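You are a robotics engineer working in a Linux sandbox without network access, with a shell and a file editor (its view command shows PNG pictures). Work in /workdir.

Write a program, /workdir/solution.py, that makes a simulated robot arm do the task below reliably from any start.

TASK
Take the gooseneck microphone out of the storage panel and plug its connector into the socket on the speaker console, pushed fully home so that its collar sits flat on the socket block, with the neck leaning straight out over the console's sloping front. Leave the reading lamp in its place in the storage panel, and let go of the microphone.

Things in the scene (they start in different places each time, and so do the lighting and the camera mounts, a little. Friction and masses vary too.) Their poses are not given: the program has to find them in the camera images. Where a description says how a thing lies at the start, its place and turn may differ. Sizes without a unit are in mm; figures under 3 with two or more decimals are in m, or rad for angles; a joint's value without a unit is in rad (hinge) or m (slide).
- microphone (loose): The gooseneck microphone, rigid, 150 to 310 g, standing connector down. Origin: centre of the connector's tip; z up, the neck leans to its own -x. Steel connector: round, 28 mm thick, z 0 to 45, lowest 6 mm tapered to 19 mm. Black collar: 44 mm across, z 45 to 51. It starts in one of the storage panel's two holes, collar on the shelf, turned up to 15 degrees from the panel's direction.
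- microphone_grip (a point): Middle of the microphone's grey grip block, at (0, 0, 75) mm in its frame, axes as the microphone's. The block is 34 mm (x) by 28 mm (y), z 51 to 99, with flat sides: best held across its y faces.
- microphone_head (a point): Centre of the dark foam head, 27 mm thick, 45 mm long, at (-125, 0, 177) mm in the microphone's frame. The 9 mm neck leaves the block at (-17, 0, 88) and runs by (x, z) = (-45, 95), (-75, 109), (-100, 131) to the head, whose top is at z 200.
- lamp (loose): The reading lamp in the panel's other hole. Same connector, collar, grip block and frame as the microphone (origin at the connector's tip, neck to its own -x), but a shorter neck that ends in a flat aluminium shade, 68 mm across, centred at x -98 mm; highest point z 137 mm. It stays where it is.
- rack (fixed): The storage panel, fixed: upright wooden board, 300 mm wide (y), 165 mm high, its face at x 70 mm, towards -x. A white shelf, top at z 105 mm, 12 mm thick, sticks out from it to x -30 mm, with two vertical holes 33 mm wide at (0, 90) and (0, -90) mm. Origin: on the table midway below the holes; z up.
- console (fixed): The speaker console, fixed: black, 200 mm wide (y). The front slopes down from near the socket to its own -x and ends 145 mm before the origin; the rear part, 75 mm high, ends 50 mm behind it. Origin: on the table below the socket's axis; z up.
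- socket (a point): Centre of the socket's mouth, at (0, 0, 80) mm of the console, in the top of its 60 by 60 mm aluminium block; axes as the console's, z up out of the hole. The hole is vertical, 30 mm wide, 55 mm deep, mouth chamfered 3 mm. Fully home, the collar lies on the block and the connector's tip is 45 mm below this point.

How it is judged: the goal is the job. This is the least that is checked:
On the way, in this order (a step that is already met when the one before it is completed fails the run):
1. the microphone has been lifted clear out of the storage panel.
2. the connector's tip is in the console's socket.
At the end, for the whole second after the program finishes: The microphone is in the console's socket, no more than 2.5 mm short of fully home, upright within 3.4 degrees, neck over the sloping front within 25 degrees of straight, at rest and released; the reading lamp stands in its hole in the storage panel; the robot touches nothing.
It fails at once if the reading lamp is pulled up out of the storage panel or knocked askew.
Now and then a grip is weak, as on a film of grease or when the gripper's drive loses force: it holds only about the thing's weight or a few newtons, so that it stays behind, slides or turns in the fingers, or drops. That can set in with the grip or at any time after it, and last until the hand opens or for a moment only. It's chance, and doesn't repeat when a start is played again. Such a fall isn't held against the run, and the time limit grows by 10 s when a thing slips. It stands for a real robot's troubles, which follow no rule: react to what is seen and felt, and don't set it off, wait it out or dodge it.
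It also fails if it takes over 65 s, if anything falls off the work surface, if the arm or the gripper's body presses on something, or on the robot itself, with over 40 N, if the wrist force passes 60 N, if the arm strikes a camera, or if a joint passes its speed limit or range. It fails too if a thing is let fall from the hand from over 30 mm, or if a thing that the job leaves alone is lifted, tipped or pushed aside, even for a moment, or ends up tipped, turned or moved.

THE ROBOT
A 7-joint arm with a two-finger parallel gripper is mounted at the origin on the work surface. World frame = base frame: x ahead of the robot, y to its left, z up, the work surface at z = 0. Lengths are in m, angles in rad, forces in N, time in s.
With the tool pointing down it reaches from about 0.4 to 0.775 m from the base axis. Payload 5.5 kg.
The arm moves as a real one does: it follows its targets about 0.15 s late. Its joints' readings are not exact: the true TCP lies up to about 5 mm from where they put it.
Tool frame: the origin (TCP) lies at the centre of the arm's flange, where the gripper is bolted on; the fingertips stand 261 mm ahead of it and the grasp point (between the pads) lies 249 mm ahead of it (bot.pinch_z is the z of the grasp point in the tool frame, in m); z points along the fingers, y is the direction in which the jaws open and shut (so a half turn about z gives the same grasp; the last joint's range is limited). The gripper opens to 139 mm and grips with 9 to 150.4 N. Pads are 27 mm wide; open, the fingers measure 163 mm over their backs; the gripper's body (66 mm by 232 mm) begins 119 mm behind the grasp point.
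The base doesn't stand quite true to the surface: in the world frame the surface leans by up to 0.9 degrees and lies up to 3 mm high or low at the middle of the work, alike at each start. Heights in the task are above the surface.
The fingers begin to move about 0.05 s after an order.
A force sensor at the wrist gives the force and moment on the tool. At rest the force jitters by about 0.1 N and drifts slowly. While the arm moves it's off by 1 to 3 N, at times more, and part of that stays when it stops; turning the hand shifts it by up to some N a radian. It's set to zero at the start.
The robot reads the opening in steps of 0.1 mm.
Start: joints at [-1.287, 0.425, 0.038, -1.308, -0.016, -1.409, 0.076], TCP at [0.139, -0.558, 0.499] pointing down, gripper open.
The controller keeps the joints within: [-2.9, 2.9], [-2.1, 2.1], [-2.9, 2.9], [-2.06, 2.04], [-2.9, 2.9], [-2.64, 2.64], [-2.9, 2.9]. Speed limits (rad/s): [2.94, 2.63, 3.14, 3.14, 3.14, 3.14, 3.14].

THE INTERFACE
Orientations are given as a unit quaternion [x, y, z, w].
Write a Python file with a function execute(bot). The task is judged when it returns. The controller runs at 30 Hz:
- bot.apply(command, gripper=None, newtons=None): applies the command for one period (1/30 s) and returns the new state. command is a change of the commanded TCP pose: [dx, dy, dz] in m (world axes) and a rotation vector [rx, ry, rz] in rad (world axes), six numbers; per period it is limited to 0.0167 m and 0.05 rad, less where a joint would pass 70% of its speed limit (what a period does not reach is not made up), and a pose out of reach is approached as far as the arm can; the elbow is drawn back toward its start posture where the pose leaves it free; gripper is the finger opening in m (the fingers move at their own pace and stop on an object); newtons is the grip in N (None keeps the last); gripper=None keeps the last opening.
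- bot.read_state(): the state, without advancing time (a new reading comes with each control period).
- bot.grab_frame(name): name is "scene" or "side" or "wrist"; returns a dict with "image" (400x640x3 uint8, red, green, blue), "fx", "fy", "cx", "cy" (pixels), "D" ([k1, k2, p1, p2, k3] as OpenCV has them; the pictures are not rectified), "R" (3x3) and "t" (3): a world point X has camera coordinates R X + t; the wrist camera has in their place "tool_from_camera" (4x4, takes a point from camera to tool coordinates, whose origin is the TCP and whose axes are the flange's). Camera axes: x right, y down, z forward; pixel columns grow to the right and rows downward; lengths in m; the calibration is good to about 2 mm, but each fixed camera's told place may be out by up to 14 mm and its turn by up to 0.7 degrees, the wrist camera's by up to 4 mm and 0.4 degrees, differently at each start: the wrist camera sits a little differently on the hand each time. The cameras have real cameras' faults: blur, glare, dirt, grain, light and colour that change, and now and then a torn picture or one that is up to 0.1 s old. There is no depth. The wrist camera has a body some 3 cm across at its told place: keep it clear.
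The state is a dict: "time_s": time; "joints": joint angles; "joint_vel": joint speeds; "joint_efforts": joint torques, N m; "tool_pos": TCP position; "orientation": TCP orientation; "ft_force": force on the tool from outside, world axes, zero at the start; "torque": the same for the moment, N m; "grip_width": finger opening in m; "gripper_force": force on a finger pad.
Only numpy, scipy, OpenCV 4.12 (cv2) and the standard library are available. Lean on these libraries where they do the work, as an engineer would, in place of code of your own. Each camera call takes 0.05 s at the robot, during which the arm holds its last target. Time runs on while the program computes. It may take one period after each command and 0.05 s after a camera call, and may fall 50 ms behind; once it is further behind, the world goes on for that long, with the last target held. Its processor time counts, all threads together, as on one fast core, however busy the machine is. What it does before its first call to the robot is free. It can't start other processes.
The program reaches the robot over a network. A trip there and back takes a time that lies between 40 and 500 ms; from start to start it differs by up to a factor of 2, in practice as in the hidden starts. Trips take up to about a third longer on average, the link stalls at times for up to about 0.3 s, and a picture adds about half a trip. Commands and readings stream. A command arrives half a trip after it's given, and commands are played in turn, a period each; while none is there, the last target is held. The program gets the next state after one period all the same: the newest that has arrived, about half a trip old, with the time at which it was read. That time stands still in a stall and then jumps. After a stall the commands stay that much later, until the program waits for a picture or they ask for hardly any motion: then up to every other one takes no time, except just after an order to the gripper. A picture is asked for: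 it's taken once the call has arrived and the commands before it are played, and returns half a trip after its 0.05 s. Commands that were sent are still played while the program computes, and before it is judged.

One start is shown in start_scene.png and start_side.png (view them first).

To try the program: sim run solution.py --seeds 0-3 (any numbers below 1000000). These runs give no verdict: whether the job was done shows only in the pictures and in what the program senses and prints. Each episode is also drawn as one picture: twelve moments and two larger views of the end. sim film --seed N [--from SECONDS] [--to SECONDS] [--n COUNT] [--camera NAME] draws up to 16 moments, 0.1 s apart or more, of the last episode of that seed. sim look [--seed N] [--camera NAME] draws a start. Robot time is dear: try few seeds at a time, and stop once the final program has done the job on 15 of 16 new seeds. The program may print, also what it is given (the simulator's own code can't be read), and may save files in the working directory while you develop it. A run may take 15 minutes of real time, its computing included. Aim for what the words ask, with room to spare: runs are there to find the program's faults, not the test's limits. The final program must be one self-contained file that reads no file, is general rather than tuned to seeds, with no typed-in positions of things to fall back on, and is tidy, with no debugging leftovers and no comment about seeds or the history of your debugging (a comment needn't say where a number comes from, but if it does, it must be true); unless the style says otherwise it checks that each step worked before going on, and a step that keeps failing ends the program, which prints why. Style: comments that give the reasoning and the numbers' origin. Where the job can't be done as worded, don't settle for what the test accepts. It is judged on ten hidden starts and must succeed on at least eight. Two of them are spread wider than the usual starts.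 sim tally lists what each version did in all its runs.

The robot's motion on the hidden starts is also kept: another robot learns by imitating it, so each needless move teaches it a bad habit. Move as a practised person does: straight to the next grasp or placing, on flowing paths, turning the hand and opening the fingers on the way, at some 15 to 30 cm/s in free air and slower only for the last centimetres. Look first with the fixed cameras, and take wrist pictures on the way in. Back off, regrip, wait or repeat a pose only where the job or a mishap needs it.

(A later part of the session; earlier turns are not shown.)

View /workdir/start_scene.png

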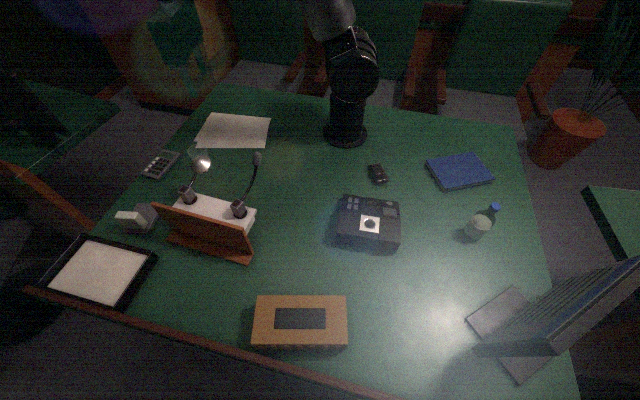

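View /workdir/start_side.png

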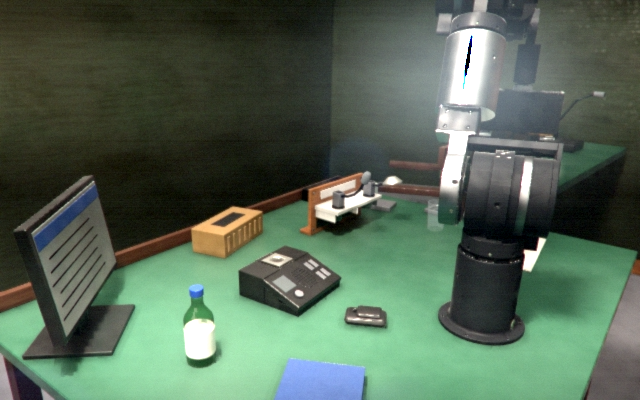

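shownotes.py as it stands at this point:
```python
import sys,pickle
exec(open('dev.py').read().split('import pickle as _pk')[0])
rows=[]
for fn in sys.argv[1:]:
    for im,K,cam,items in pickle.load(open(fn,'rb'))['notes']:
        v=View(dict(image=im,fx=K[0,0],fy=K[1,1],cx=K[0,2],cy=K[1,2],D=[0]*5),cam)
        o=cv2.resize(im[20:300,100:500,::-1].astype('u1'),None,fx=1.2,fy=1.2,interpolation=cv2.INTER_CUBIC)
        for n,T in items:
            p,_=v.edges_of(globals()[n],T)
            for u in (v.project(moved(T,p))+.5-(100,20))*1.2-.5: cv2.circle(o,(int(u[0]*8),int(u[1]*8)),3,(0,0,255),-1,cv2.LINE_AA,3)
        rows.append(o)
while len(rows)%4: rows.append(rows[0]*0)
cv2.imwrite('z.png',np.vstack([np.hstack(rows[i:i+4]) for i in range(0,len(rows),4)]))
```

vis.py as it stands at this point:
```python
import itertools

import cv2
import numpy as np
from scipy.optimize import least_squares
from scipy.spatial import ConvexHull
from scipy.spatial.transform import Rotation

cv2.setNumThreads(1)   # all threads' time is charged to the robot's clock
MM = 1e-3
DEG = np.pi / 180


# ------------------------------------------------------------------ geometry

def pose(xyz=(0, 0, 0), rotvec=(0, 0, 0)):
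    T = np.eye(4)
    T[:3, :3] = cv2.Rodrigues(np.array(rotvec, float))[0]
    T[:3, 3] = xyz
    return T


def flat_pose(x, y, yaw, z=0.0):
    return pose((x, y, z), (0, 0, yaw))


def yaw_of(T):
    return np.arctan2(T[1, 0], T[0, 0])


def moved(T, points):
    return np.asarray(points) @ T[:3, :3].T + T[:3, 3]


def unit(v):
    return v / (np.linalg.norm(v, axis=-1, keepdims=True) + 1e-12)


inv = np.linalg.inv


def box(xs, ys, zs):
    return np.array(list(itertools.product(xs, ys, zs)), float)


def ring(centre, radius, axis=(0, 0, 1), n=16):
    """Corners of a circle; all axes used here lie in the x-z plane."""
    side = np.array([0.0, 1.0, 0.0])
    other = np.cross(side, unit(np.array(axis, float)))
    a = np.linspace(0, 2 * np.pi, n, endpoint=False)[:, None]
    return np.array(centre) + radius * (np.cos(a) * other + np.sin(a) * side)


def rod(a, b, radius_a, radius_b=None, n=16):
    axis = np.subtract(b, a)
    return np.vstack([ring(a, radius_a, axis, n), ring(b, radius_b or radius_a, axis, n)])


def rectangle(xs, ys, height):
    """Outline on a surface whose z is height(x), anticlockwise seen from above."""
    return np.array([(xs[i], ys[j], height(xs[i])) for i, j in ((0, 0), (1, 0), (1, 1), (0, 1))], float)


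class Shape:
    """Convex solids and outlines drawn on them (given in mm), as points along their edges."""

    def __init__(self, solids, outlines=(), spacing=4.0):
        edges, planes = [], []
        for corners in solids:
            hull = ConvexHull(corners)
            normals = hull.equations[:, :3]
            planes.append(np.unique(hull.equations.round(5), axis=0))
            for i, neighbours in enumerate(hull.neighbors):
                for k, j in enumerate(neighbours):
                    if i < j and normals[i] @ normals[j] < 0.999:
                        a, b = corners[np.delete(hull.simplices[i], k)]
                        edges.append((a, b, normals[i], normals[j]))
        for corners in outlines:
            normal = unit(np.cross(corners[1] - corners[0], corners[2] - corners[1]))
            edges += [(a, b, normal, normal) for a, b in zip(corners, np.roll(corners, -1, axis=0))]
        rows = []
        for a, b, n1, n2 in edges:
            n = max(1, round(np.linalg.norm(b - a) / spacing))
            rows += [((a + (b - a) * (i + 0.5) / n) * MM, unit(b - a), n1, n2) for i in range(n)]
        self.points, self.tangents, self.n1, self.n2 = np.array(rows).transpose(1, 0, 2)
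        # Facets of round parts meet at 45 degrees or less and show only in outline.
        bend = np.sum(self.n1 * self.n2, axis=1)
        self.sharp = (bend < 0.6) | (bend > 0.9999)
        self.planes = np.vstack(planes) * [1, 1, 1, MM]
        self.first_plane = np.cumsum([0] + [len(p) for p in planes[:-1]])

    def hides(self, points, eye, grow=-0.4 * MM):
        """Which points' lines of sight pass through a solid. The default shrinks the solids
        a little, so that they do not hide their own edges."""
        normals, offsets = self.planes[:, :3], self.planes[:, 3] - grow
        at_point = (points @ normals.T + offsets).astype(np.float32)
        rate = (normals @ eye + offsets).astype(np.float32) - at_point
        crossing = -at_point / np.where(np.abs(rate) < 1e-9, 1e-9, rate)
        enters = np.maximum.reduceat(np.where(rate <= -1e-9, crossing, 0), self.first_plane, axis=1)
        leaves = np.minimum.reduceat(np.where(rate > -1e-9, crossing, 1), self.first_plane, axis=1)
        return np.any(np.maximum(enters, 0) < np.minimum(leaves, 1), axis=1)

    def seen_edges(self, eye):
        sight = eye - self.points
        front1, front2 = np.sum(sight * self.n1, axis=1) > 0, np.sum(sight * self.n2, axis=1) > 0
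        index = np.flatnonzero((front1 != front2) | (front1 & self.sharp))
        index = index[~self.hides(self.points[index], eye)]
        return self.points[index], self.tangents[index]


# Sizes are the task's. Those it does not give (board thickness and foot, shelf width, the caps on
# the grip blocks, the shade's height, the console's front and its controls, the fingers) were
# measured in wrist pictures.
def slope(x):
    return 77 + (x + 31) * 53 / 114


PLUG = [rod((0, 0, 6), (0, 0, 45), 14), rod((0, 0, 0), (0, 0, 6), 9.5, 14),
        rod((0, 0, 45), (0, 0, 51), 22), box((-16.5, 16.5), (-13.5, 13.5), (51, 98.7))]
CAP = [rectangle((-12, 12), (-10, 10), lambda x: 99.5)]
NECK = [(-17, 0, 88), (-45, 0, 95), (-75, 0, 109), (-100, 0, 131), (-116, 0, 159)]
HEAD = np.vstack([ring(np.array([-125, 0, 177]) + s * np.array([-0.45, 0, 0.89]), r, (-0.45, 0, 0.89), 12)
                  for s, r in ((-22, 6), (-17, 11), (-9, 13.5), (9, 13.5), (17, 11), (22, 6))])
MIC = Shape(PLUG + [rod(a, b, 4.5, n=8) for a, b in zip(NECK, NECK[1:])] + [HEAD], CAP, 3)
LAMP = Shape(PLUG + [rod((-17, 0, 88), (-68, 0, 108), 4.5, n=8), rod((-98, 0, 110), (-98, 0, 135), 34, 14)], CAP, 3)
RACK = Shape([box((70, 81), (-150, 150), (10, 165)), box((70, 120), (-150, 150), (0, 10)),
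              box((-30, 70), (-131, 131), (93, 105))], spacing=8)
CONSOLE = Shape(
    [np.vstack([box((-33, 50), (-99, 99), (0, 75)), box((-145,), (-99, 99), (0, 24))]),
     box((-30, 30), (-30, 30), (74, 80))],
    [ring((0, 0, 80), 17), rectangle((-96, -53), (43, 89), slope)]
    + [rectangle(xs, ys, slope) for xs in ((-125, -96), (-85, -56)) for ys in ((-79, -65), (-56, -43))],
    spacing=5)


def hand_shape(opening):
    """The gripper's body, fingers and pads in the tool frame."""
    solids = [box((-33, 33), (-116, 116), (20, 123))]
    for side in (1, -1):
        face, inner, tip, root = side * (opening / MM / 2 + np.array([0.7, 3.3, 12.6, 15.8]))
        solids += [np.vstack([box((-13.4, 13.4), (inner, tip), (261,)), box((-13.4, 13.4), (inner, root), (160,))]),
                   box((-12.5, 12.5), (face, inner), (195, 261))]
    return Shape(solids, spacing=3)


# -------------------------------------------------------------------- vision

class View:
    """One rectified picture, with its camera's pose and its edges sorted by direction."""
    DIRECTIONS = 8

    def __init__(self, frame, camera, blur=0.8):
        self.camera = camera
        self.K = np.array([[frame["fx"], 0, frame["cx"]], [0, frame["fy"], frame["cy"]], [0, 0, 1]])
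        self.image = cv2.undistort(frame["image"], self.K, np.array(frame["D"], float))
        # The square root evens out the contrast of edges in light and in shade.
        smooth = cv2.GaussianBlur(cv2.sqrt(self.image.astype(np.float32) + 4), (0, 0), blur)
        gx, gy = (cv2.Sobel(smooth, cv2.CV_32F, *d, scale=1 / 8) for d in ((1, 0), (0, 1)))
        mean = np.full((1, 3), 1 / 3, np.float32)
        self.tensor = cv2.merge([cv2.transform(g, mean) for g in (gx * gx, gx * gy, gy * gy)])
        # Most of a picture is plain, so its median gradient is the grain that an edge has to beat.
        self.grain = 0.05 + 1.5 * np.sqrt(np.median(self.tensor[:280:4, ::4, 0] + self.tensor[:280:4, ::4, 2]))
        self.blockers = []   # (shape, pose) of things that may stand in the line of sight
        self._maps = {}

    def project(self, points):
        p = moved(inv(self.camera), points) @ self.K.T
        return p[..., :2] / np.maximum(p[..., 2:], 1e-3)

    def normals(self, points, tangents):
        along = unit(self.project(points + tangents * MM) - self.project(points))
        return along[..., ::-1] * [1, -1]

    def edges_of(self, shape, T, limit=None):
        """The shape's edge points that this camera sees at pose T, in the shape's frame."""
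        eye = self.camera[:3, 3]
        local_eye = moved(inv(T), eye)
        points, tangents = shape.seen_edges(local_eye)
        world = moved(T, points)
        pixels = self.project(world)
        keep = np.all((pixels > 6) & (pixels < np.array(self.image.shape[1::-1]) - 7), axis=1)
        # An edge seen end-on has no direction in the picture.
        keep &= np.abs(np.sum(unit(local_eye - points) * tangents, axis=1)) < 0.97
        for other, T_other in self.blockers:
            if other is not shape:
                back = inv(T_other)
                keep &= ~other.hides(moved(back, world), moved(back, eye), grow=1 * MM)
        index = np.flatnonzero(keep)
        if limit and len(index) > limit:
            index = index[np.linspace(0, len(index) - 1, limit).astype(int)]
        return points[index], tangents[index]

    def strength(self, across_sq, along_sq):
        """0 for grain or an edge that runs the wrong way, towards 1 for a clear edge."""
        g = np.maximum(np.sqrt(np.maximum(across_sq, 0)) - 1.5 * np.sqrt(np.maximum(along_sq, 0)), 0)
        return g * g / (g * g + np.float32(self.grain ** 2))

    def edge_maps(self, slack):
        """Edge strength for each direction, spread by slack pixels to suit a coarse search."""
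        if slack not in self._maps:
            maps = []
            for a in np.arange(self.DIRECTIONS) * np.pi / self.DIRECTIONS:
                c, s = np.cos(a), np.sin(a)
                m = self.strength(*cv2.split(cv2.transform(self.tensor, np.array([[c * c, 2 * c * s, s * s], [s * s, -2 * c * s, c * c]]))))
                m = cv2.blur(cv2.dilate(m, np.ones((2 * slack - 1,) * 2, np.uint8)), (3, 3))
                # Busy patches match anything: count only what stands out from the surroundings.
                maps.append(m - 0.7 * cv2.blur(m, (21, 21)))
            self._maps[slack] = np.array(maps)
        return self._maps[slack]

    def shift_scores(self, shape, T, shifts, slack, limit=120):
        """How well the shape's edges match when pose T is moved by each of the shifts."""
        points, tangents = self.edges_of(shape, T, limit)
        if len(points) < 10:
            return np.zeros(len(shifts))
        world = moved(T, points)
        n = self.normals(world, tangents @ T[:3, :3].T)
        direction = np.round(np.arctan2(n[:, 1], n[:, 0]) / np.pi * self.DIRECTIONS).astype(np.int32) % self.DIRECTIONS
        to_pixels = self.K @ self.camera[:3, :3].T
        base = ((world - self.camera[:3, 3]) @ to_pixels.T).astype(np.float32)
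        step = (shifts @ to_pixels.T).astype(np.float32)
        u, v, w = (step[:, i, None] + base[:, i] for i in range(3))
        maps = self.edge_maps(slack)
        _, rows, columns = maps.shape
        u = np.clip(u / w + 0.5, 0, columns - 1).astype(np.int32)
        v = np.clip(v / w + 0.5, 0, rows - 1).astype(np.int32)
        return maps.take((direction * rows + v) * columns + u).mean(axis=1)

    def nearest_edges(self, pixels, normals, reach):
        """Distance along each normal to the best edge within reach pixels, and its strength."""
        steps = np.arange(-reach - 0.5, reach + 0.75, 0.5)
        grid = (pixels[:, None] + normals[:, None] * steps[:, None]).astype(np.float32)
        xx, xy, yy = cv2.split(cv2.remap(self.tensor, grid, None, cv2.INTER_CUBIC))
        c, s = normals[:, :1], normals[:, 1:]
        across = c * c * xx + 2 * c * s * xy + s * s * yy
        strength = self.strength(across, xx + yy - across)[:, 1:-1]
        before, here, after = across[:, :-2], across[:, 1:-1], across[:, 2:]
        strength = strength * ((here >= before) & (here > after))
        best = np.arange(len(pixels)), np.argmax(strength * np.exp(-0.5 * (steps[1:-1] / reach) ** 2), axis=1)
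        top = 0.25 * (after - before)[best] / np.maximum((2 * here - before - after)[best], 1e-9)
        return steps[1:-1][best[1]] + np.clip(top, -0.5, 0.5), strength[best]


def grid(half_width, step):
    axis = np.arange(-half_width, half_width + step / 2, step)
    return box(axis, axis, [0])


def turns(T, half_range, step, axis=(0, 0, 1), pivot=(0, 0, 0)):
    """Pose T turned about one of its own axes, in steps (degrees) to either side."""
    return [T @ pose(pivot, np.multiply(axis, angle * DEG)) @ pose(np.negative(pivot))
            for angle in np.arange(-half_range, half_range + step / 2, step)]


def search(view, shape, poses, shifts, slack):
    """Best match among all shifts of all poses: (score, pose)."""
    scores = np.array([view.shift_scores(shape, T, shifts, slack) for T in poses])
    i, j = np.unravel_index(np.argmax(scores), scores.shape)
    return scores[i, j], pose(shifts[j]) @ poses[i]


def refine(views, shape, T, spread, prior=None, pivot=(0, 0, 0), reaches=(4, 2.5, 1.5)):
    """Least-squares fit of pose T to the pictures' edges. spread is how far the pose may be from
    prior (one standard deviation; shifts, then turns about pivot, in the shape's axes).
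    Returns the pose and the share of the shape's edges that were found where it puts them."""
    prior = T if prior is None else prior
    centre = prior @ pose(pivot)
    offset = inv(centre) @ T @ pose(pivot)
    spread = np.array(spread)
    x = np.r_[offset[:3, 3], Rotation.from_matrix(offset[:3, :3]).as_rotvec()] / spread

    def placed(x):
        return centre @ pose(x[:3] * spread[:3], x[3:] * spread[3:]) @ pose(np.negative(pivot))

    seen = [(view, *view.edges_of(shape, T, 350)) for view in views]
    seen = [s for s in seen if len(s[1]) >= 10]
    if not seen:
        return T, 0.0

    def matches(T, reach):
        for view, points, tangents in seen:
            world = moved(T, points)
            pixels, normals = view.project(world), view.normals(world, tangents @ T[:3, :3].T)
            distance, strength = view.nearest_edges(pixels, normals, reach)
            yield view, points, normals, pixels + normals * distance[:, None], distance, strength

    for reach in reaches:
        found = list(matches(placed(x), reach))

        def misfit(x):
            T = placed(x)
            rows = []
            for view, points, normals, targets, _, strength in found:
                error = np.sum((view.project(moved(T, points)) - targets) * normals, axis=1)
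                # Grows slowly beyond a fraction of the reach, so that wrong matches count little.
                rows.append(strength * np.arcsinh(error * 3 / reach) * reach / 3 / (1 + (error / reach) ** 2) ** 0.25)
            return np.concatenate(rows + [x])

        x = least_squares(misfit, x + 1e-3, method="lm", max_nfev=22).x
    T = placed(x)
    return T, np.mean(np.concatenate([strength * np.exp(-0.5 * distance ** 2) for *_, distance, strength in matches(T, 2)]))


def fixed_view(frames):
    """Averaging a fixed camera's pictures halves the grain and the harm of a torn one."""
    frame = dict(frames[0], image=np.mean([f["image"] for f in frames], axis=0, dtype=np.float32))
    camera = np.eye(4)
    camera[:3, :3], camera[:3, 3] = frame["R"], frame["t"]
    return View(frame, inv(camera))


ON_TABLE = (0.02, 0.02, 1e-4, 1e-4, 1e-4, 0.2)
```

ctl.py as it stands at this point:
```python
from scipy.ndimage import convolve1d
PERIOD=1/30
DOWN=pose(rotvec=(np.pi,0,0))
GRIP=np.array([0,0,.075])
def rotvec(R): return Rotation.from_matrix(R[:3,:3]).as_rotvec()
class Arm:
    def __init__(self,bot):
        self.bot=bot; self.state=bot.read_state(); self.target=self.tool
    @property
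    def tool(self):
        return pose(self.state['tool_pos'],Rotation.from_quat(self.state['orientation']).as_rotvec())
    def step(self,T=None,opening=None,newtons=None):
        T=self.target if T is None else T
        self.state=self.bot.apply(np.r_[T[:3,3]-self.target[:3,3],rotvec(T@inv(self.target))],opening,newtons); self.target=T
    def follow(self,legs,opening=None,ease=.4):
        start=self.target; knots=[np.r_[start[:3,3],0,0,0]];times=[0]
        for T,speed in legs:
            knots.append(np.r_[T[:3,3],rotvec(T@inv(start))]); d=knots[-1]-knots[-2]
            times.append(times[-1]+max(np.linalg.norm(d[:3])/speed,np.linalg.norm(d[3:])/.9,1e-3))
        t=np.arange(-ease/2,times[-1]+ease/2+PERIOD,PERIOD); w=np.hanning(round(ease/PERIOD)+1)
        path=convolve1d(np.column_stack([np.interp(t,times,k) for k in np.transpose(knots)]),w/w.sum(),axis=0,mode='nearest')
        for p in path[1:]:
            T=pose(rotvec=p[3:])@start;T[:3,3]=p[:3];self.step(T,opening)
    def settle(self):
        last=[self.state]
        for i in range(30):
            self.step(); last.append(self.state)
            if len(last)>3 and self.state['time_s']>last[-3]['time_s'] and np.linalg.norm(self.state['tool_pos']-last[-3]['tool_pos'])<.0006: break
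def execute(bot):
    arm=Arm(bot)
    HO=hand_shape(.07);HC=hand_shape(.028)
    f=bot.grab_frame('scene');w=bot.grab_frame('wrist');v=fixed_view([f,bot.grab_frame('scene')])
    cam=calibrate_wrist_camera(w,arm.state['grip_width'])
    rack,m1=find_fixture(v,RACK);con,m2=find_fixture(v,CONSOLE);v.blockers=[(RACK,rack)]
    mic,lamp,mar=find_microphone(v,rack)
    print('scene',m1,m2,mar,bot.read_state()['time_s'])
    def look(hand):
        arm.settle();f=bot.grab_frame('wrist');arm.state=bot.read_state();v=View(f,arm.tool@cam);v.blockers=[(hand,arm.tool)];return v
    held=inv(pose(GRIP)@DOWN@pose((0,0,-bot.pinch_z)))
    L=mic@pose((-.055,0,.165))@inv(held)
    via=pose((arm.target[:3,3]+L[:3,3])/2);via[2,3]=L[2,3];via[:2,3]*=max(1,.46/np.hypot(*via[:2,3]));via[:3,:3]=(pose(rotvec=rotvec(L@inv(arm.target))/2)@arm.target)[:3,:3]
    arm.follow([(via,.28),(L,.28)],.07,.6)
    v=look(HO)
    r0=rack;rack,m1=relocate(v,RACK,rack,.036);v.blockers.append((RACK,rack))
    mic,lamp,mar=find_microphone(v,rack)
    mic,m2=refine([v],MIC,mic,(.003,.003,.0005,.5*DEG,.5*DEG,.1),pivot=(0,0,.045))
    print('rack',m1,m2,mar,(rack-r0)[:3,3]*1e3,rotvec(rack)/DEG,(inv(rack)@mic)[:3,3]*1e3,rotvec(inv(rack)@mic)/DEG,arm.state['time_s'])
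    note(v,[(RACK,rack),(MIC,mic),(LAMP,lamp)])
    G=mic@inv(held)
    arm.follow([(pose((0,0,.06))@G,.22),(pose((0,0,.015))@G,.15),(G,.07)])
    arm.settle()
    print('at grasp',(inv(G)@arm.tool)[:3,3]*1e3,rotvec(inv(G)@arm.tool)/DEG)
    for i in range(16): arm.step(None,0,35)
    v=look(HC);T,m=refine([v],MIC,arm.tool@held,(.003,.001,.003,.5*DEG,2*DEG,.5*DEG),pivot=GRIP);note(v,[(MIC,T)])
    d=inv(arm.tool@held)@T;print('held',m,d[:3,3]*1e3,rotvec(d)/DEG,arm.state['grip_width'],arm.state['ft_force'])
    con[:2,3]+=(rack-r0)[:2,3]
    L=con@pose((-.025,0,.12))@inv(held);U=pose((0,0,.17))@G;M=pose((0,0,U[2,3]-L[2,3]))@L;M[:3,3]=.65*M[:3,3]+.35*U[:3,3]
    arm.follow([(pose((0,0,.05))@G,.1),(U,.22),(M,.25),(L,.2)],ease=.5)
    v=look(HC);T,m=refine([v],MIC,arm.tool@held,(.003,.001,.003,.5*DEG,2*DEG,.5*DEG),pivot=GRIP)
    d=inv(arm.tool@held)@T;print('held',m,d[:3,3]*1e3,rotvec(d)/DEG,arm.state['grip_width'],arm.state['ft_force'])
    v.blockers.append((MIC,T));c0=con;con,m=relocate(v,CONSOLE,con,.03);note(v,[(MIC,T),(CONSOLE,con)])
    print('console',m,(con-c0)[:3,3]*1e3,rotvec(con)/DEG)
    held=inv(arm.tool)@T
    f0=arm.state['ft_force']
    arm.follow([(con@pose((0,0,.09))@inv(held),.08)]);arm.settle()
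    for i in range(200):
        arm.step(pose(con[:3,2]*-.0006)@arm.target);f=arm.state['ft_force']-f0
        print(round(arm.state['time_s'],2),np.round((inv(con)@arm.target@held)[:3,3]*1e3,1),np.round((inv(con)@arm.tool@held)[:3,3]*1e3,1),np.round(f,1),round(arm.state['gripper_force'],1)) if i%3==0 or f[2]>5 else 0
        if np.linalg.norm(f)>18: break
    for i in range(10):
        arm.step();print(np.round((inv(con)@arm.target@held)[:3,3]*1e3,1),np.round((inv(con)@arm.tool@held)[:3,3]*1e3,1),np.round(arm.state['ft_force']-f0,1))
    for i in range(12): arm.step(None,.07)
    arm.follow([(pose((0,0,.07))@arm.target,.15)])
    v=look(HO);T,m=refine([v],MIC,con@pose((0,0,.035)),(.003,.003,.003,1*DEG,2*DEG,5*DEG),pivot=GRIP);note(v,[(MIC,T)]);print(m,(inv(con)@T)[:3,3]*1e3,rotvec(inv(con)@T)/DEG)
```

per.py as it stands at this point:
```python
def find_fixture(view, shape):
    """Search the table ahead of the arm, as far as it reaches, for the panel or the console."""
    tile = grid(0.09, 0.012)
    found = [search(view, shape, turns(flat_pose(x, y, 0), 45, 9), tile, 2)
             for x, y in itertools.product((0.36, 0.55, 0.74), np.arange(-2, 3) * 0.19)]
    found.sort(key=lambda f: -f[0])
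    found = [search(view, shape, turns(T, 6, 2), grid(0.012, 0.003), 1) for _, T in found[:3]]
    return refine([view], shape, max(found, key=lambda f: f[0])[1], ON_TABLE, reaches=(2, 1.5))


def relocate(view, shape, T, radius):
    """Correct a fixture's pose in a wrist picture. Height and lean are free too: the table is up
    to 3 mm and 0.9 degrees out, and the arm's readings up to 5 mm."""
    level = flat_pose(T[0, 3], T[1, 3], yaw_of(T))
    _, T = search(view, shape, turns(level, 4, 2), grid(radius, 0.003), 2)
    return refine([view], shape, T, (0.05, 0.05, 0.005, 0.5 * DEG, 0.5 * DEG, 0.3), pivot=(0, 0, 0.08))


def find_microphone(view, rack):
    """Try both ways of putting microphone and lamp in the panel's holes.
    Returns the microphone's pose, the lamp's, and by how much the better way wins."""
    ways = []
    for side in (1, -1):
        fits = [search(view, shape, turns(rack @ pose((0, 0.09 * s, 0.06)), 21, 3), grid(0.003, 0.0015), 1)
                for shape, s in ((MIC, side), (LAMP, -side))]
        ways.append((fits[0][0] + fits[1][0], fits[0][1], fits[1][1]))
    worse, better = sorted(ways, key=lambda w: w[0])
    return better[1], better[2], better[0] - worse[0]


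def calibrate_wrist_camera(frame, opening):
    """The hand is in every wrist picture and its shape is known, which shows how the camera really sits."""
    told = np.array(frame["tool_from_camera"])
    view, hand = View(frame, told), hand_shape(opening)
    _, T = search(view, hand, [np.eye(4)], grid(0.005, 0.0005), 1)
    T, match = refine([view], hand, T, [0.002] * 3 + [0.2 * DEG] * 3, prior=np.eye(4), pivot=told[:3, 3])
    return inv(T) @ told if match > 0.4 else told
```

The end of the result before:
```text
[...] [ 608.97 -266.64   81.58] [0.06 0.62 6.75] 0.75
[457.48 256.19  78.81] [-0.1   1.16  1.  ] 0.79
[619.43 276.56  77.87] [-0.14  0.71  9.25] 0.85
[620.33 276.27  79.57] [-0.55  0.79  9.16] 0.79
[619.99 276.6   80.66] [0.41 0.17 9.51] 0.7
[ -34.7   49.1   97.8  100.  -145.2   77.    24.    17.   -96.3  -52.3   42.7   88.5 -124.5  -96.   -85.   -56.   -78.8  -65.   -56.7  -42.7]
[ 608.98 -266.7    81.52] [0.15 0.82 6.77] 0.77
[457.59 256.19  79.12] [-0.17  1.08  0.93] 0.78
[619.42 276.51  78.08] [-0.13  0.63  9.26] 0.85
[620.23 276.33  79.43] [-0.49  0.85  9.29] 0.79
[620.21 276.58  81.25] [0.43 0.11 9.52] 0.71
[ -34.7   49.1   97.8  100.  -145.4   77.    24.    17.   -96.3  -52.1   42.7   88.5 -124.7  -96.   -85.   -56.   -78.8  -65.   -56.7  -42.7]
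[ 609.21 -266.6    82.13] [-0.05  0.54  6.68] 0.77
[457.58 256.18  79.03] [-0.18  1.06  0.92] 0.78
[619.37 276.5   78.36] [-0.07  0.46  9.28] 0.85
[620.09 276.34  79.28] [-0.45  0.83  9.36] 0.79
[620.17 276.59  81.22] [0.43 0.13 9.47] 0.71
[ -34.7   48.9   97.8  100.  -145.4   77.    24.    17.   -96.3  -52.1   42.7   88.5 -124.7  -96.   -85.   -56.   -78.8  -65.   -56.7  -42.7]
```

```bash
cd /workdir; python3 - <<'E'
s=open('vis.py').read()
a=s.index('CONSOLE = Shape');b=s.index('def hand_shape')
s=s[:a]+'''CONSOLE = Shape(
    [np.vstack([box((-34.5, 49), (-97.8, 97.8), (0, 75)), box((-145,), (-100, 100), (0, 24))]),
     box((-30, 30), (-30, 30), (74, 80))],
    [ring((0, 0, 80), 17), rectangle((-96.3, -52.2), (42.7, 88.5), slope)]
    + [rectangle(xs, ys, slope) for xs in ((-124.7, -96), (-85, -56)) for ys in ((-79, -65), (-56.7, -42.7))],
    spacing=5)


'''+s[b:]
s=s.replace("from scipy.optimize","from scipy.ndimage import convolve1d\nfrom scipy.optimize")
s=s.replace('''def moved(T''','''def turn_of(T):
    return Rotation.from_matrix(T[:3, :3]).as_rotvec()


def level(T):
    return flat_pose(T[0, 3], T[1, 3], yaw_of(T), T[2, 3])


def raised(T, height):
    return pose((0, 0, height)) @ T


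def moved(T''').replace("Rotation.from_matrix(offset[:3, :3]).as_rotvec()","turn_of(offset)")
open('vis.py','w').write(s)
s=open('per.py').read()
s=s.replace('''    level = flat_pose(T[0, 3], T[1, 3], yaw_of(T))
    _, T = search(view, shape, turns(level, 4, 2)''','''    _, T = search(view, shape, turns(flat_pose(T[0, 3], T[1, 3], yaw_of(T)), 4, 2)''')
open('per.py','w').write(s)
E
cat > ctl.py <<'E'
# -------------------------------------------------------------------- motion

PERIOD = 1 / 30
TRAVEL = 0.27     # m/s in free air
TURN_RATE = 0.9   # rad/s, well inside the 1.5 rad/s a command may ask for


class Mishap(Exception):
    """A step did not work; the message says why."""


def within_reach(T):
    """Draw a high waypoint in or out to where the arm is neither stretched nor folded. Joint
    readings put the stretched arm's TCP on a sphere of 0.87 m about a point 0.11 m up."""
    T = T.copy()
    radius = np.hypot(*T[:2, 3])
    T[:2, 3] *= np.clip(radius, 0.40, np.sqrt(0.84 ** 2 - (T[2, 3] - 0.11) ** 2)) / radius
    return T


def between(A, B, share):
    T = pose(rotvec=share * turn_of(B @ inv(A))) @ A
    T[:3, 3] = A[:3, 3] + share * (B[:3, 3] - A[:3, 3])
    return T


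class Arm:
    """Keeps the commanded TCP pose, since the robot takes only changes to it."""

    def __init__(self, bot):
        self.bot = bot
        self.state = bot.read_state()
        self.target = self.tool
        self.fresh = True   # false while the link stalls and the state is an old one

    @property
    def tool(self):
        return pose(self.state["tool_pos"], Rotation.from_quat(self.state["orientation"]).as_rotvec())

    def step(self, T=None, opening=None, newtons=None):
        T = self.target if T is None else T
        before = self.state["time_s"]
        change = np.r_[T[:3, 3] - self.target[:3, 3], turn_of(T @ inv(self.target))]
        self.state = self.bot.apply(change, opening, newtons)
        self.target, self.fresh = T, self.state["time_s"] > before

    def follow(self, legs, opening=None, ease=0.45, stop_if=None):
        """Run through (pose, speed) legs in one flowing move: smoothing the path over `ease`
        seconds rounds its corners, start and stop. Returns False if stop_if cut it short."""
        start = self.target
        knots, times = [np.r_[start[:3, 3], 0, 0, 0]], [0.0]
        for T, speed in legs:
            knots.append(np.r_[T[:3, 3], turn_of(T @ inv(start))])
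            shift, turn = np.linalg.norm((knots[-1] - knots[-2]).reshape(2, 3), axis=1)
            times.append(times[-1] + max(shift / speed, turn / TURN_RATE, 1e-3))
        clock = np.arange(-ease / 2, times[-1] + ease / 2 + PERIOD, PERIOD)
        path = np.column_stack([np.interp(clock, times, column) for column in np.transpose(knots)])
        window = np.hanning(2 * round(ease / PERIOD / 2) + 1)
        for point in convolve1d(path, window / window.sum(), axis=0, mode="nearest")[1:]:
            previous = self.target
            self.step(pose(point[:3], point[3:]) @ pose(rotvec=turn_of(start)), opening)
            if stop_if and stop_if():
                self.brake(self.target[:3, 3] - previous[:3, 3])
                return False
        return True

    def brake(self, last_shift):
        for share in (0.75, 0.5, 0.25):
            self.step(pose(share * last_shift) @ self.target)

    def settle(self):
        """Wait until the arm, which runs about 0.2 s behind, has come to rest at its target."""
        for _ in range(40):
            before = self.state["tool_pos"]
            self.step()
            here = self.state["tool_pos"]
            if self.fresh and np.linalg.norm(here - before) < 0.25 * MM and np.linalg.norm(here - self.target[:3, 3]) < 3 * MM:
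                return
        self.target = self.tool   # out of reach: carry on from where the arm really is

    def move_fingers(self, opening, newtons=None):
        """Open or close until the fingers are there or have stopped on something."""
        for count in range(45):
            before = self.state["grip_width"]
            self.step(None, opening, newtons)
            width = self.state["grip_width"]
            stopped = self.fresh and abs(width - before) < 0.3 * MM and self.state["gripper_force"] > 1
            if abs(width - opening) < 4 * MM or (stopped and opening < width and count > 4):
                return


# ----------------------------------------------------------------------- job

OPEN = 0.06                      # 16 mm to spare on each side of the 28 mm block
BLOCK_WIDTH = 0.028
GRIP_FORCE = 25                  # holds over ten times the weight, yet slips before the wrist's 60 N
GRIP = np.array([0, 0, 0.075])   # middle of the grip block
HOME = 0.035                     # height of the plugged-in tip: 80 mm socket less 45 mm connector
DEPTH = 0.045
OPEN_HAND, CLOSED_HAND = hand_shape(OPEN), hand_shape(BLOCK_WIDTH)
# Share of a thing's edges that must be found. True fits gave 0.42 to 0.85, an empty hand 0.16.
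GOOD_MATCH = 0.33


class Job:
    def __init__(self, bot):
        self.bot, self.arm = bot, Arm(bot)
        # Tool pose in the microphone's frame for the grasp: from above, the camera opposite the neck.
        self.grasp = pose(GRIP, (np.pi, 0, 0)) @ pose((0, 0, -bot.pinch_z))
        self.camera = self.rack = self.console = self.mic = self.lamp = self.held = None

    def survey(self):
        """Find everything roughly with the scene camera, before moving."""
        self.camera = calibrate_wrist_camera(self.bot.grab_frame("wrist"), self.arm.state["grip_width"])
        frames = []
        for _ in range(3):
            frames += [self.bot.grab_frame("scene") for _ in range(2)]
            view = fixed_view(frames)
            self.rack, rack_match = find_fixture(view, RACK)
            self.console, console_match = find_fixture(view, CONSOLE)
            LOG('scene', rack_match, console_match)
            if min(rack_match, console_match) > GOOD_MATCH:
                view.blockers = [(RACK, self.rack)]
                self.mic, self.lamp, _ = find_microphone(view, self.rack)
                return
        raise Mishap("the scene camera does not show the storage panel and the console")

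    def look(self, hand):
        """A wrist picture, taken at rest because it may be 0.1 s old."""
        self.arm.settle()
        frame = self.bot.grab_frame("wrist")
        self.arm.state = self.bot.read_state()
        view = View(frame, self.arm.tool @ self.camera)
        view.blockers = [(hand, self.arm.tool)]
        return view

    def holding(self):
        return abs(self.arm.state["grip_width"] - BLOCK_WIDTH) < 4 * MM

    def grip_weak(self):
        return self.arm.state["gripper_force"] < 0.7 * GRIP_FORCE

    def go_to_panel(self):
        """Stop 55 mm short of the microphone and 165 mm above the grasp: the camera sees block,
        neck and lamp from there, and the fingertips pass 30 mm above the foam head."""
        for _ in range(3):
            above = within_reach(level(self.mic) @ pose((-0.055, 0, 0.165)) @ self.grasp)
            vias = [between(self.arm.target, above, share) for share in (1 / 3, 2 / 3)]
            for via in vias:
                via[2, 3] = above[2, 3]
            self.arm.follow([(within_reach(T), TRAVEL) for T in vias + [above]], OPEN, ease=0.6)
            view = self.look(OPEN_HAND)
            # The scene camera's 14 mm and 0.7 degrees come to some 30 mm on the table.
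            rack, rack_match = relocate(view, RACK, self.rack, 0.036)
            view.blockers.append((RACK, rack))
            mic, lamp, margin = find_microphone(view, rack)
            mic, mic_match = refine([view], MIC, mic, STANDING, pivot=(0, 0, DEPTH))
            LOG('rack', rack_match, mic_match, margin, (rack - self.rack)[:3, 3] * 1e3, (inv(rack) @ mic)[:3, 3] * 1e3, turn_of(inv(rack) @ mic) / DEG)
            NOTE(view, [(RACK, rack), (MIC, mic), (LAMP, lamp)])
            if min(rack_match, mic_match) < GOOD_MATCH or margin < 0.03:
                continue
            same_hole = np.linalg.norm((mic - self.mic)[:2, 3]) < 0.09
            self.rack, self.mic, self.lamp = rack, mic, lamp
            if same_hole:
                return
        raise Mishap("the wrist camera does not show the microphone in the storage panel")

    def take_hold(self):
        """Come down on the standing microphone, grip it and measure how it sits in the hand."""
        arm = self.arm
        grasp = level(self.mic @ pose(GRIP)) @ pose(-GRIP) @ self.grasp
        # The fingertips reach the block's top 36 mm above the grasp; be in line well before.
        legs = [(raised(grasp, h), v) for h, v in ((0.065, 0.22), (0.015, 0.15)) if arm.target[2, 3] > grasp[2, 3] + h]
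        rest = arm.state["ft_force"][2]
        if not arm.follow(legs + [(grasp, 0.07)], OPEN, stop_if=lambda: arm.state["ft_force"][2] - rest > 12):
            arm.follow([(raised(arm.target, 0.06), 0.15)], ease=0.2)
            raise Mishap("the fingers met something on the way down")
        arm.settle()
        for _ in range(3):
            arm.move_fingers(0, GRIP_FORCE)
            view = self.look(CLOSED_HAND)
            if self.holding() and not self.grip_weak():
                break
            LOG('weak at grip', arm.state['gripper_force'], arm.state['grip_width'])
            arm.move_fingers(OPEN)
        else:
            raise Mishap("the fingers get no firm grip on the block")
        # Closing centres the block between the pads; its height is known from where it stood.
        expected = arm.tool @ inv(self.grasp)
        expected[2, 3] = self.mic[2, 3]
        mic, match = refine([view], MIC, expected, (0.002, 0.0005, 0.0005, 0.2 * DEG, 0.7 * DEG, 0.2 * DEG), pivot=GRIP)
        self.held = inv(arm.tool) @ mic
        LOG('held', match, (self.grasp @ self.held)[:3, 3] * 1e3, turn_of(self.grasp @ self.held) / DEG, arm.state['ft_force'])
        NOTE(view, [(MIC, mic)])

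    def over_socket(self):
        """Tip 40 mm above the socket and 25 mm short of it, where the camera sees past the collar."""
        return level(self.console) @ pose((-0.025, 0, HOME + DEPTH + 0.04)) @ self.grasp

    def carry(self):
        """Straight up out of the hole, over the panel, and down to the console."""
        arm, start, end = self.arm, self.arm.target, self.over_socket()
        mic_y, lamp_y, console_y = ((inv(self.rack) @ T)[1, 3] for T in (self.mic, self.lamp, self.console))
        # The tip passes 30 mm above the lamp (197 mm) if that is in the way, else above the board (165 mm).
        tip_height = 0.03 + (0.197 if (lamp_y - mic_y) * console_y > 0 else 0.165)
        # The way down starts 40 mm past the end of the 300 mm board.
        past_panel = min((0.19 * np.sign(console_y) - mic_y) / (console_y - mic_y), 0.85)
        high = [between(start, end, share) for share in (0.06, past_panel)]
        for T in high:
            T[2, 3] = start[2, 3] + tip_height - self.mic[2, 3]
        legs = [(raised(start, DEPTH + 0.025), 0.13)] + [(within_reach(T), TRAVEL) for T in high] + [(end, 0.2)]
        if not arm.follow(legs, stop_if=lambda: not self.holding()):
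            raise Mishap("the microphone slipped out of the fingers")

    def sight_socket(self):
        """Measure plug and socket in one picture, so that the camera's errors cancel."""
        for _ in range(3):
            view = self.look(CLOSED_HAND)
            if not self.holding():
                raise Mishap("the microphone slipped out of the fingers")
            mic, mic_match = find_in_hand(view, self.arm.tool @ self.held)
            view.blockers.append((MIC, mic))
            console, console_match = relocate(view, CONSOLE, self.console, 0.036)
            d = inv(self.held) @ inv(self.arm.tool) @ mic
            LOG('socket', mic_match, console_match, d[:3, 3] * 1e3, turn_of(d) / DEG, (console - self.console)[:3, 3] * 1e3, turn_of(console) / DEG)
            NOTE(view, [(MIC, mic), (CONSOLE, console)])
            if min(mic_match, console_match) > GOOD_MATCH:
                self.held = inv(self.arm.tool) @ mic
                mouth = pose((0, 0, HOME + DEPTH))
                self.console = level(console @ mouth) @ inv(mouth)
                return
        raise Mishap("the wrist camera does not show the plug and the socket")

    def plug_in(self):
        """Lower the connector until the collar is felt on the block, yielding to side forces.

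        The hand stays upright. If the microphone has turned in the fingers, its tip is aimed at the
        mouth, and once that is in, the hand moves over the hole, whose wall then rights it."""
        arm = self.arm
        in_hand = self.grasp @ self.held   # relative to an ideal grasp
        tilt = np.arccos(min(in_hand[2, 2], 1))
        tip = moved(in_hand, (0, 0, 0.005))
        pivot_height = np.clip(moved(inv(in_hand), GRIP)[2] + 0.005, 0.07, 0.095)
        pivot = moved(in_hand, (0, 0, pivot_height))
        give = np.zeros(3)

        def hand_at(height):
            """Tool pose that has the tip this far above home."""
            righted = np.interp(DEPTH - height, (0.008, 0.022), (0, 1))
            offset = (1 - righted) * (tip - [0, 0, 0.005]) + righted * (pivot - [0, 0, pivot_height])
            return pose(give) @ self.console @ pose([0, 0, HOME + height] - offset) @ self.grasp

        rest = arm.state["ft_force"]
        height = DEPTH + 0.007 + 0.01 * np.sin(tilt)   # a tilted tip's rim hangs lower
        if not arm.follow([(hand_at(height), 0.1)], ease=0.35, stop_if=lambda: not self.holding()):
            raise Mishap("the microphone slipped out of the fingers")
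        crooked = tilt > 3 * DEG
        blocked = 0
        while height > -0.007:
            arm.step(hand_at(height), None, 10 if crooked and height < DEPTH - 0.005 else None)
            if not arm.fresh:
                continue
            if not self.holding():
                raise Mishap("the microphone slipped out of the fingers")
            force = arm.state["ft_force"] - rest
            behind = arm.tool[2, 3] - arm.target[2, 3]
            TRACE(height, behind, force, give)
            # The arm yields about 1 mm to 10 N and answers 0.2 s late; 0.3 mm/s per N keeps this stable.
            side = np.linalg.norm(force[:2])
            give[:2] += unit(force[:2]) * np.clip(side - 1.5, 0, 20) * 0.3 * MM * PERIOD
            if force[2] > 7:
                # Take back what the command runs ahead of the arm, or the force goes on rising.
                height += max(behind - 0.3 * MM, 0)
                if height < 0.006:
                    arm.step(hand_at(height))
                    LOG('seated', height * 1e3, give * 1e3, force)
                    return
                blocked += 1
                if blocked > 25:
                    raise Mishap("the connector does not go into the socket")
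            else:
                # Slow wherever contact may come: at the mouth and over the last 5 mm.
                speed = np.interp(height, (0.004, 0.011, 0.032, 0.040), (0.009, 0.04, 0.04, 0.016))
                height -= min(speed, 0.014 if crooked else 1) * PERIOD
        LOG('no contact')

    def let_go(self):
        """Open, rise until the fingertips are 30 mm above the block, and check the result."""
        self.arm.move_fingers(OPEN)
        self.arm.follow([(raised(self.arm.target, 0.07), 0.18)])
        home = self.console @ pose((0, 0, HOME))
        for _ in range(3):
            view = self.look(OPEN_HAND)
            view.blockers.append((CONSOLE, self.console))
            _, mic = search(view, MIC, turns(home, 9, 3), grid(0.004, 0.001), 1)
            self.mic, match = refine([view], MIC, mic, (0.003, 0.003, 0.004, DEG, DEG, 0.1), pivot=(0, 0, DEPTH))
            error = inv(home) @ self.mic
            LOG('final', match, error[:3, 3] * 1e3, turn_of(error) / DEG)
            NOTE(view, [(MIC, self.mic), (CONSOLE, self.console)])
            if match > GOOD_MATCH and error[2, 3] < 0.006 and abs(yaw_of(error)) < 12 * DEG:
                return
        raise Mishap("the microphone is not seen home in the socket")


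STANDING = (0.003, 0.003, 0.0005, 0.5 * DEG, 0.5 * DEG, 0.1)


def find_in_hand(view, expected):
    """The held microphone can only have slid between the pads or turned about their axis."""
    fit, match = refine([view], MIC, expected, (0.001, 0.0005, 0.001, 0.2 * DEG, 0.7 * DEG, 0.2 * DEG), pivot=GRIP)
    shifts = box(np.arange(-12, 13, 1.0), [0], np.arange(-36, 13, 2.0)) * MM @ expected[:3, :3].T
    _, T = search(view, MIC, turns(expected, 30, 3, (0, 1, 0), GRIP), shifts, 1)
    slipped, slipped_match = refine([view], MIC, T, (0.003, 0.0005, 0.003, 0.2 * DEG, 2 * DEG, 0.2 * DEG), pivot=GRIP, reaches=(2.5, 1.5))
    d=inv(expected)@slipped;LOG('  inhand',match,slipped_match,d[:3,3]*1e3,turn_of(d)/DEG)
    return (slipped, slipped_match) if slipped_match > match + 0.06 else (fit, match)


def execute(bot):
    job = Job(bot)
    job.survey()
    for _ in range(3):
        try:
            job.go_to_panel()
            job.take_hold()
            job.carry()
            job.sight_socket()
            job.plug_in()
            job.let_go()
            return
        except Mishap as m:
            LOG(m)
            job.arm.step(None, OPEN)
            job.arm.follow([(raised(job.arm.target, max(0, .55 - job.arm.target[2, 3])), .2)])
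            for n in ('scene','side','wrist'): bot.grab_frame(n)
E
cat >> dev_tail.py <<'E'
NOTE=note
def LOG(*a): print(_rec['states'][-1][2]['time_s'] if _rec['states'] else 0,*[round(float(x),2) if isinstance(x,(float,np.floating)) else x for x in a])
def TRACE(h,b,f,g): _rec.setdefault('trace',[]).append(np.r_[h*1e3,b*1e3,f,g[:2]*1e3])
E
sed -i 's/finally:/finally:\n        gf=[s for c,g,s in _rec["states"] if abs(s["grip_width"]-.028)<.001 and s["gripper_force"]>0];w=[s["time_s"] for s in gf if s["gripper_force"]<17];print("weak",len(w),w[:1],w[-1:])/' dev_tail.py
cat vis.py per.py ctl.py dev_tail.py > dev.py; time sim run dev.py --seeds 2-5; python3 shownotes.py $(ls d/r*|tail -4)
```

View /workdir/z.png

```text
seed 2: ran (16.09 s, 0.96 s of it while the program computed)
  peaks (forces smoothed over 0.04 s; joint_speed as a share of its limit): {'wrist_N': 25.54, 'joint_speed': 0.16}
  printed:
    0 scene 0.78 0.77
    4.2917 rack 0.72 0.72 0.13 [ 2.23 -9.   -1.66] [ -0.09 -90.67  59.94] [-0.07  0.06 -1.93]
    6.6 held 0.56 [-1.23 -0.17 -0.4 ] [ 0.01  0.56 -0.04] [-1.93  0.17  5.15]
    9.6833   inhand 0.66 0.66 [ 0.93 -0.47  3.78] [-0.1   0.08 -0.04]
    9.6833 socket 0.66 0.75 [ 0.35 -0.23  0.92] [-0.11 -0.16 -0.03] [ 2.73 -6.81  1.19] [  0.02   0.79 -12.33]
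    13.3333 seated 1.32 [-0.02  0.03  0.  ] [-2.61  4.75 25.12]
    14.5667 final 0.67 [-0.09  0.01 -0.07] [-0.28 -0.21  1.25]
    weak 1 [13.4333] [13.4333]
    d/r1799215162223404864.pkl
seed 3: ran (22.52 s, 1.1 s of it while the program computed)
  peaks (forces smoothed over 0.04 s; joint_speed as a share of its limit): {'wrist_N': 14.99, 'joint_speed': 0.16}
  printed:
    0 scene 0.7 0.74
    3.4 rack 0.67 0.69 0.1 [-5.06  3.34  7.44] [ -0.44 -91.01  59.84] [ 0.1  -0.1   2.08]
    5.6417 held 0.7 [-0.32 -0.53 -0.5 ] [ 0.05  1.1  -0.08] [-0.73  0.42  0.25]
    6.5417 the microphone slipped out of the fingers
    8.9667 rack 0.7 0.73 0.1 [ 0.47  0.01 -5.25] [  1.53 -90.24  59.85] [0.03 0.27 1.23]
    11.2583 held 0.64 [-0.98 -0.04 -0.57] [ 0.06  0.83 -0.03] [ 0.85 -0.61  4.36]
    15.825   inhand 0.7 0.74 [ 0.81 -0.49  4.1 ] [-0.08  0.27 -0.03]
    15.825 socket 0.7 0.79 [ 0.3  -0.19  0.37] [-0.02 -0.05 -0.02] [-8.44  0.04 -1.26] [-0.67  1.59  9.21]
    19.6833 seated -0.98 [-0.02  0.01  0.  ] [-3.06  1.89 16.94]
    20.9833 final 0.77 [-0.08 -0.54 -0.34] [-0.6  -0.03 -0.38]
    weak 0 [] []
    d/r1799215201551697944.pkl
seed 4: ran (19.53 s, 1.02 s of it while the program computed)
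  peaks (forces smoothed over 0.04 s; joint_speed as a share of its limit): {'wrist_N': 22.6, 'joint_speed': 0.21}
  printed:
    0 scene 0.72 0.68
    5.5 rack 0.79 0.73 0.19 [ 9.06 -2.43 -6.35] [ 0.09 90.56 59.81] [ -0.41   0.03 -13.37]
    8.1833 held 0.63 [-0.85 -0.15 -0.44] [ 0.06  0.92 -0.06] [-0.93 -0.67  4.65]
    12.075   inhand 0.63 0.62 [-1.41  0.04 -2.38] [-0.08  0.8  -0.03]
    12.075 socket 0.63 0.8 [-0.67 -0.02 -0.23] [-0.08  0.82 -0.03] [13.24  7.34  1.85] [-0.41 -0.05 -7.86]
    16.6667 seated -4.47 [-0.45  0.13  0.  ] [0.7  0.38 7.02]
    17.9667 final 0.75 [-1.51 -0.23 -2.8 ] [-0.29  0.77 -0.19]
    weak 1 [16.8] [16.8]
    d/r1799215166814570464.pkl
seed 5: ran (16.22 s, 0.96 s of it while the program computed)
  peaks (forces smoothed over 0.04 s; joint_speed as a share of its limit): {'wrist_N': 13.01, 'joint_speed': 0.17}
  printed:
    0 scene 0.53 0.67
    3.525 rack 0.67 0.78 0.19 [-3.03 14.21  1.87] [-0.06 90.47 59.92] [-0.28  0.05 -2.01]
    5.9167 held 0.65 [-0.6  -0.28 -0.45] [-0.01  0.64 -0.06] [-0.89 -0.23  3.55]
    9.1417   inhand 0.65 0.64 [-0.12 -0.1  -1.08] [ 0.02 -0.06 -0.  ]
    9.1417 socket 0.65 0.77 [ 0.08 -0.19 -0.01] [ 0.01 -0.   -0.  ] [-2.24  6.08  3.9 ] [ -0.57  -0.54 -13.01]
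    13.2917 seated -4.07 [-0.01  0.    0.  ] [-2.06  1.08 10.83]
    14.6333 final 0.76 [-0.02 -0.13 -2.41] [-0.29  0.53 -0.24]
    weak 0 [] []
    d/r1799215162819326078.pkl
seed 2 drawn, picture: /workdir/pics/film_31_2.png
seed 3 drawn, picture: /workdir/pics/film_31_3.png
seed 4 drawn, picture: /workdir/pics/film_31_4.png
seed 5 drawn, picture: /workdir/pics/film_31_5.png
4 run

real	1m8.175s
user	0m0.042s
sys	0m0.011s
```

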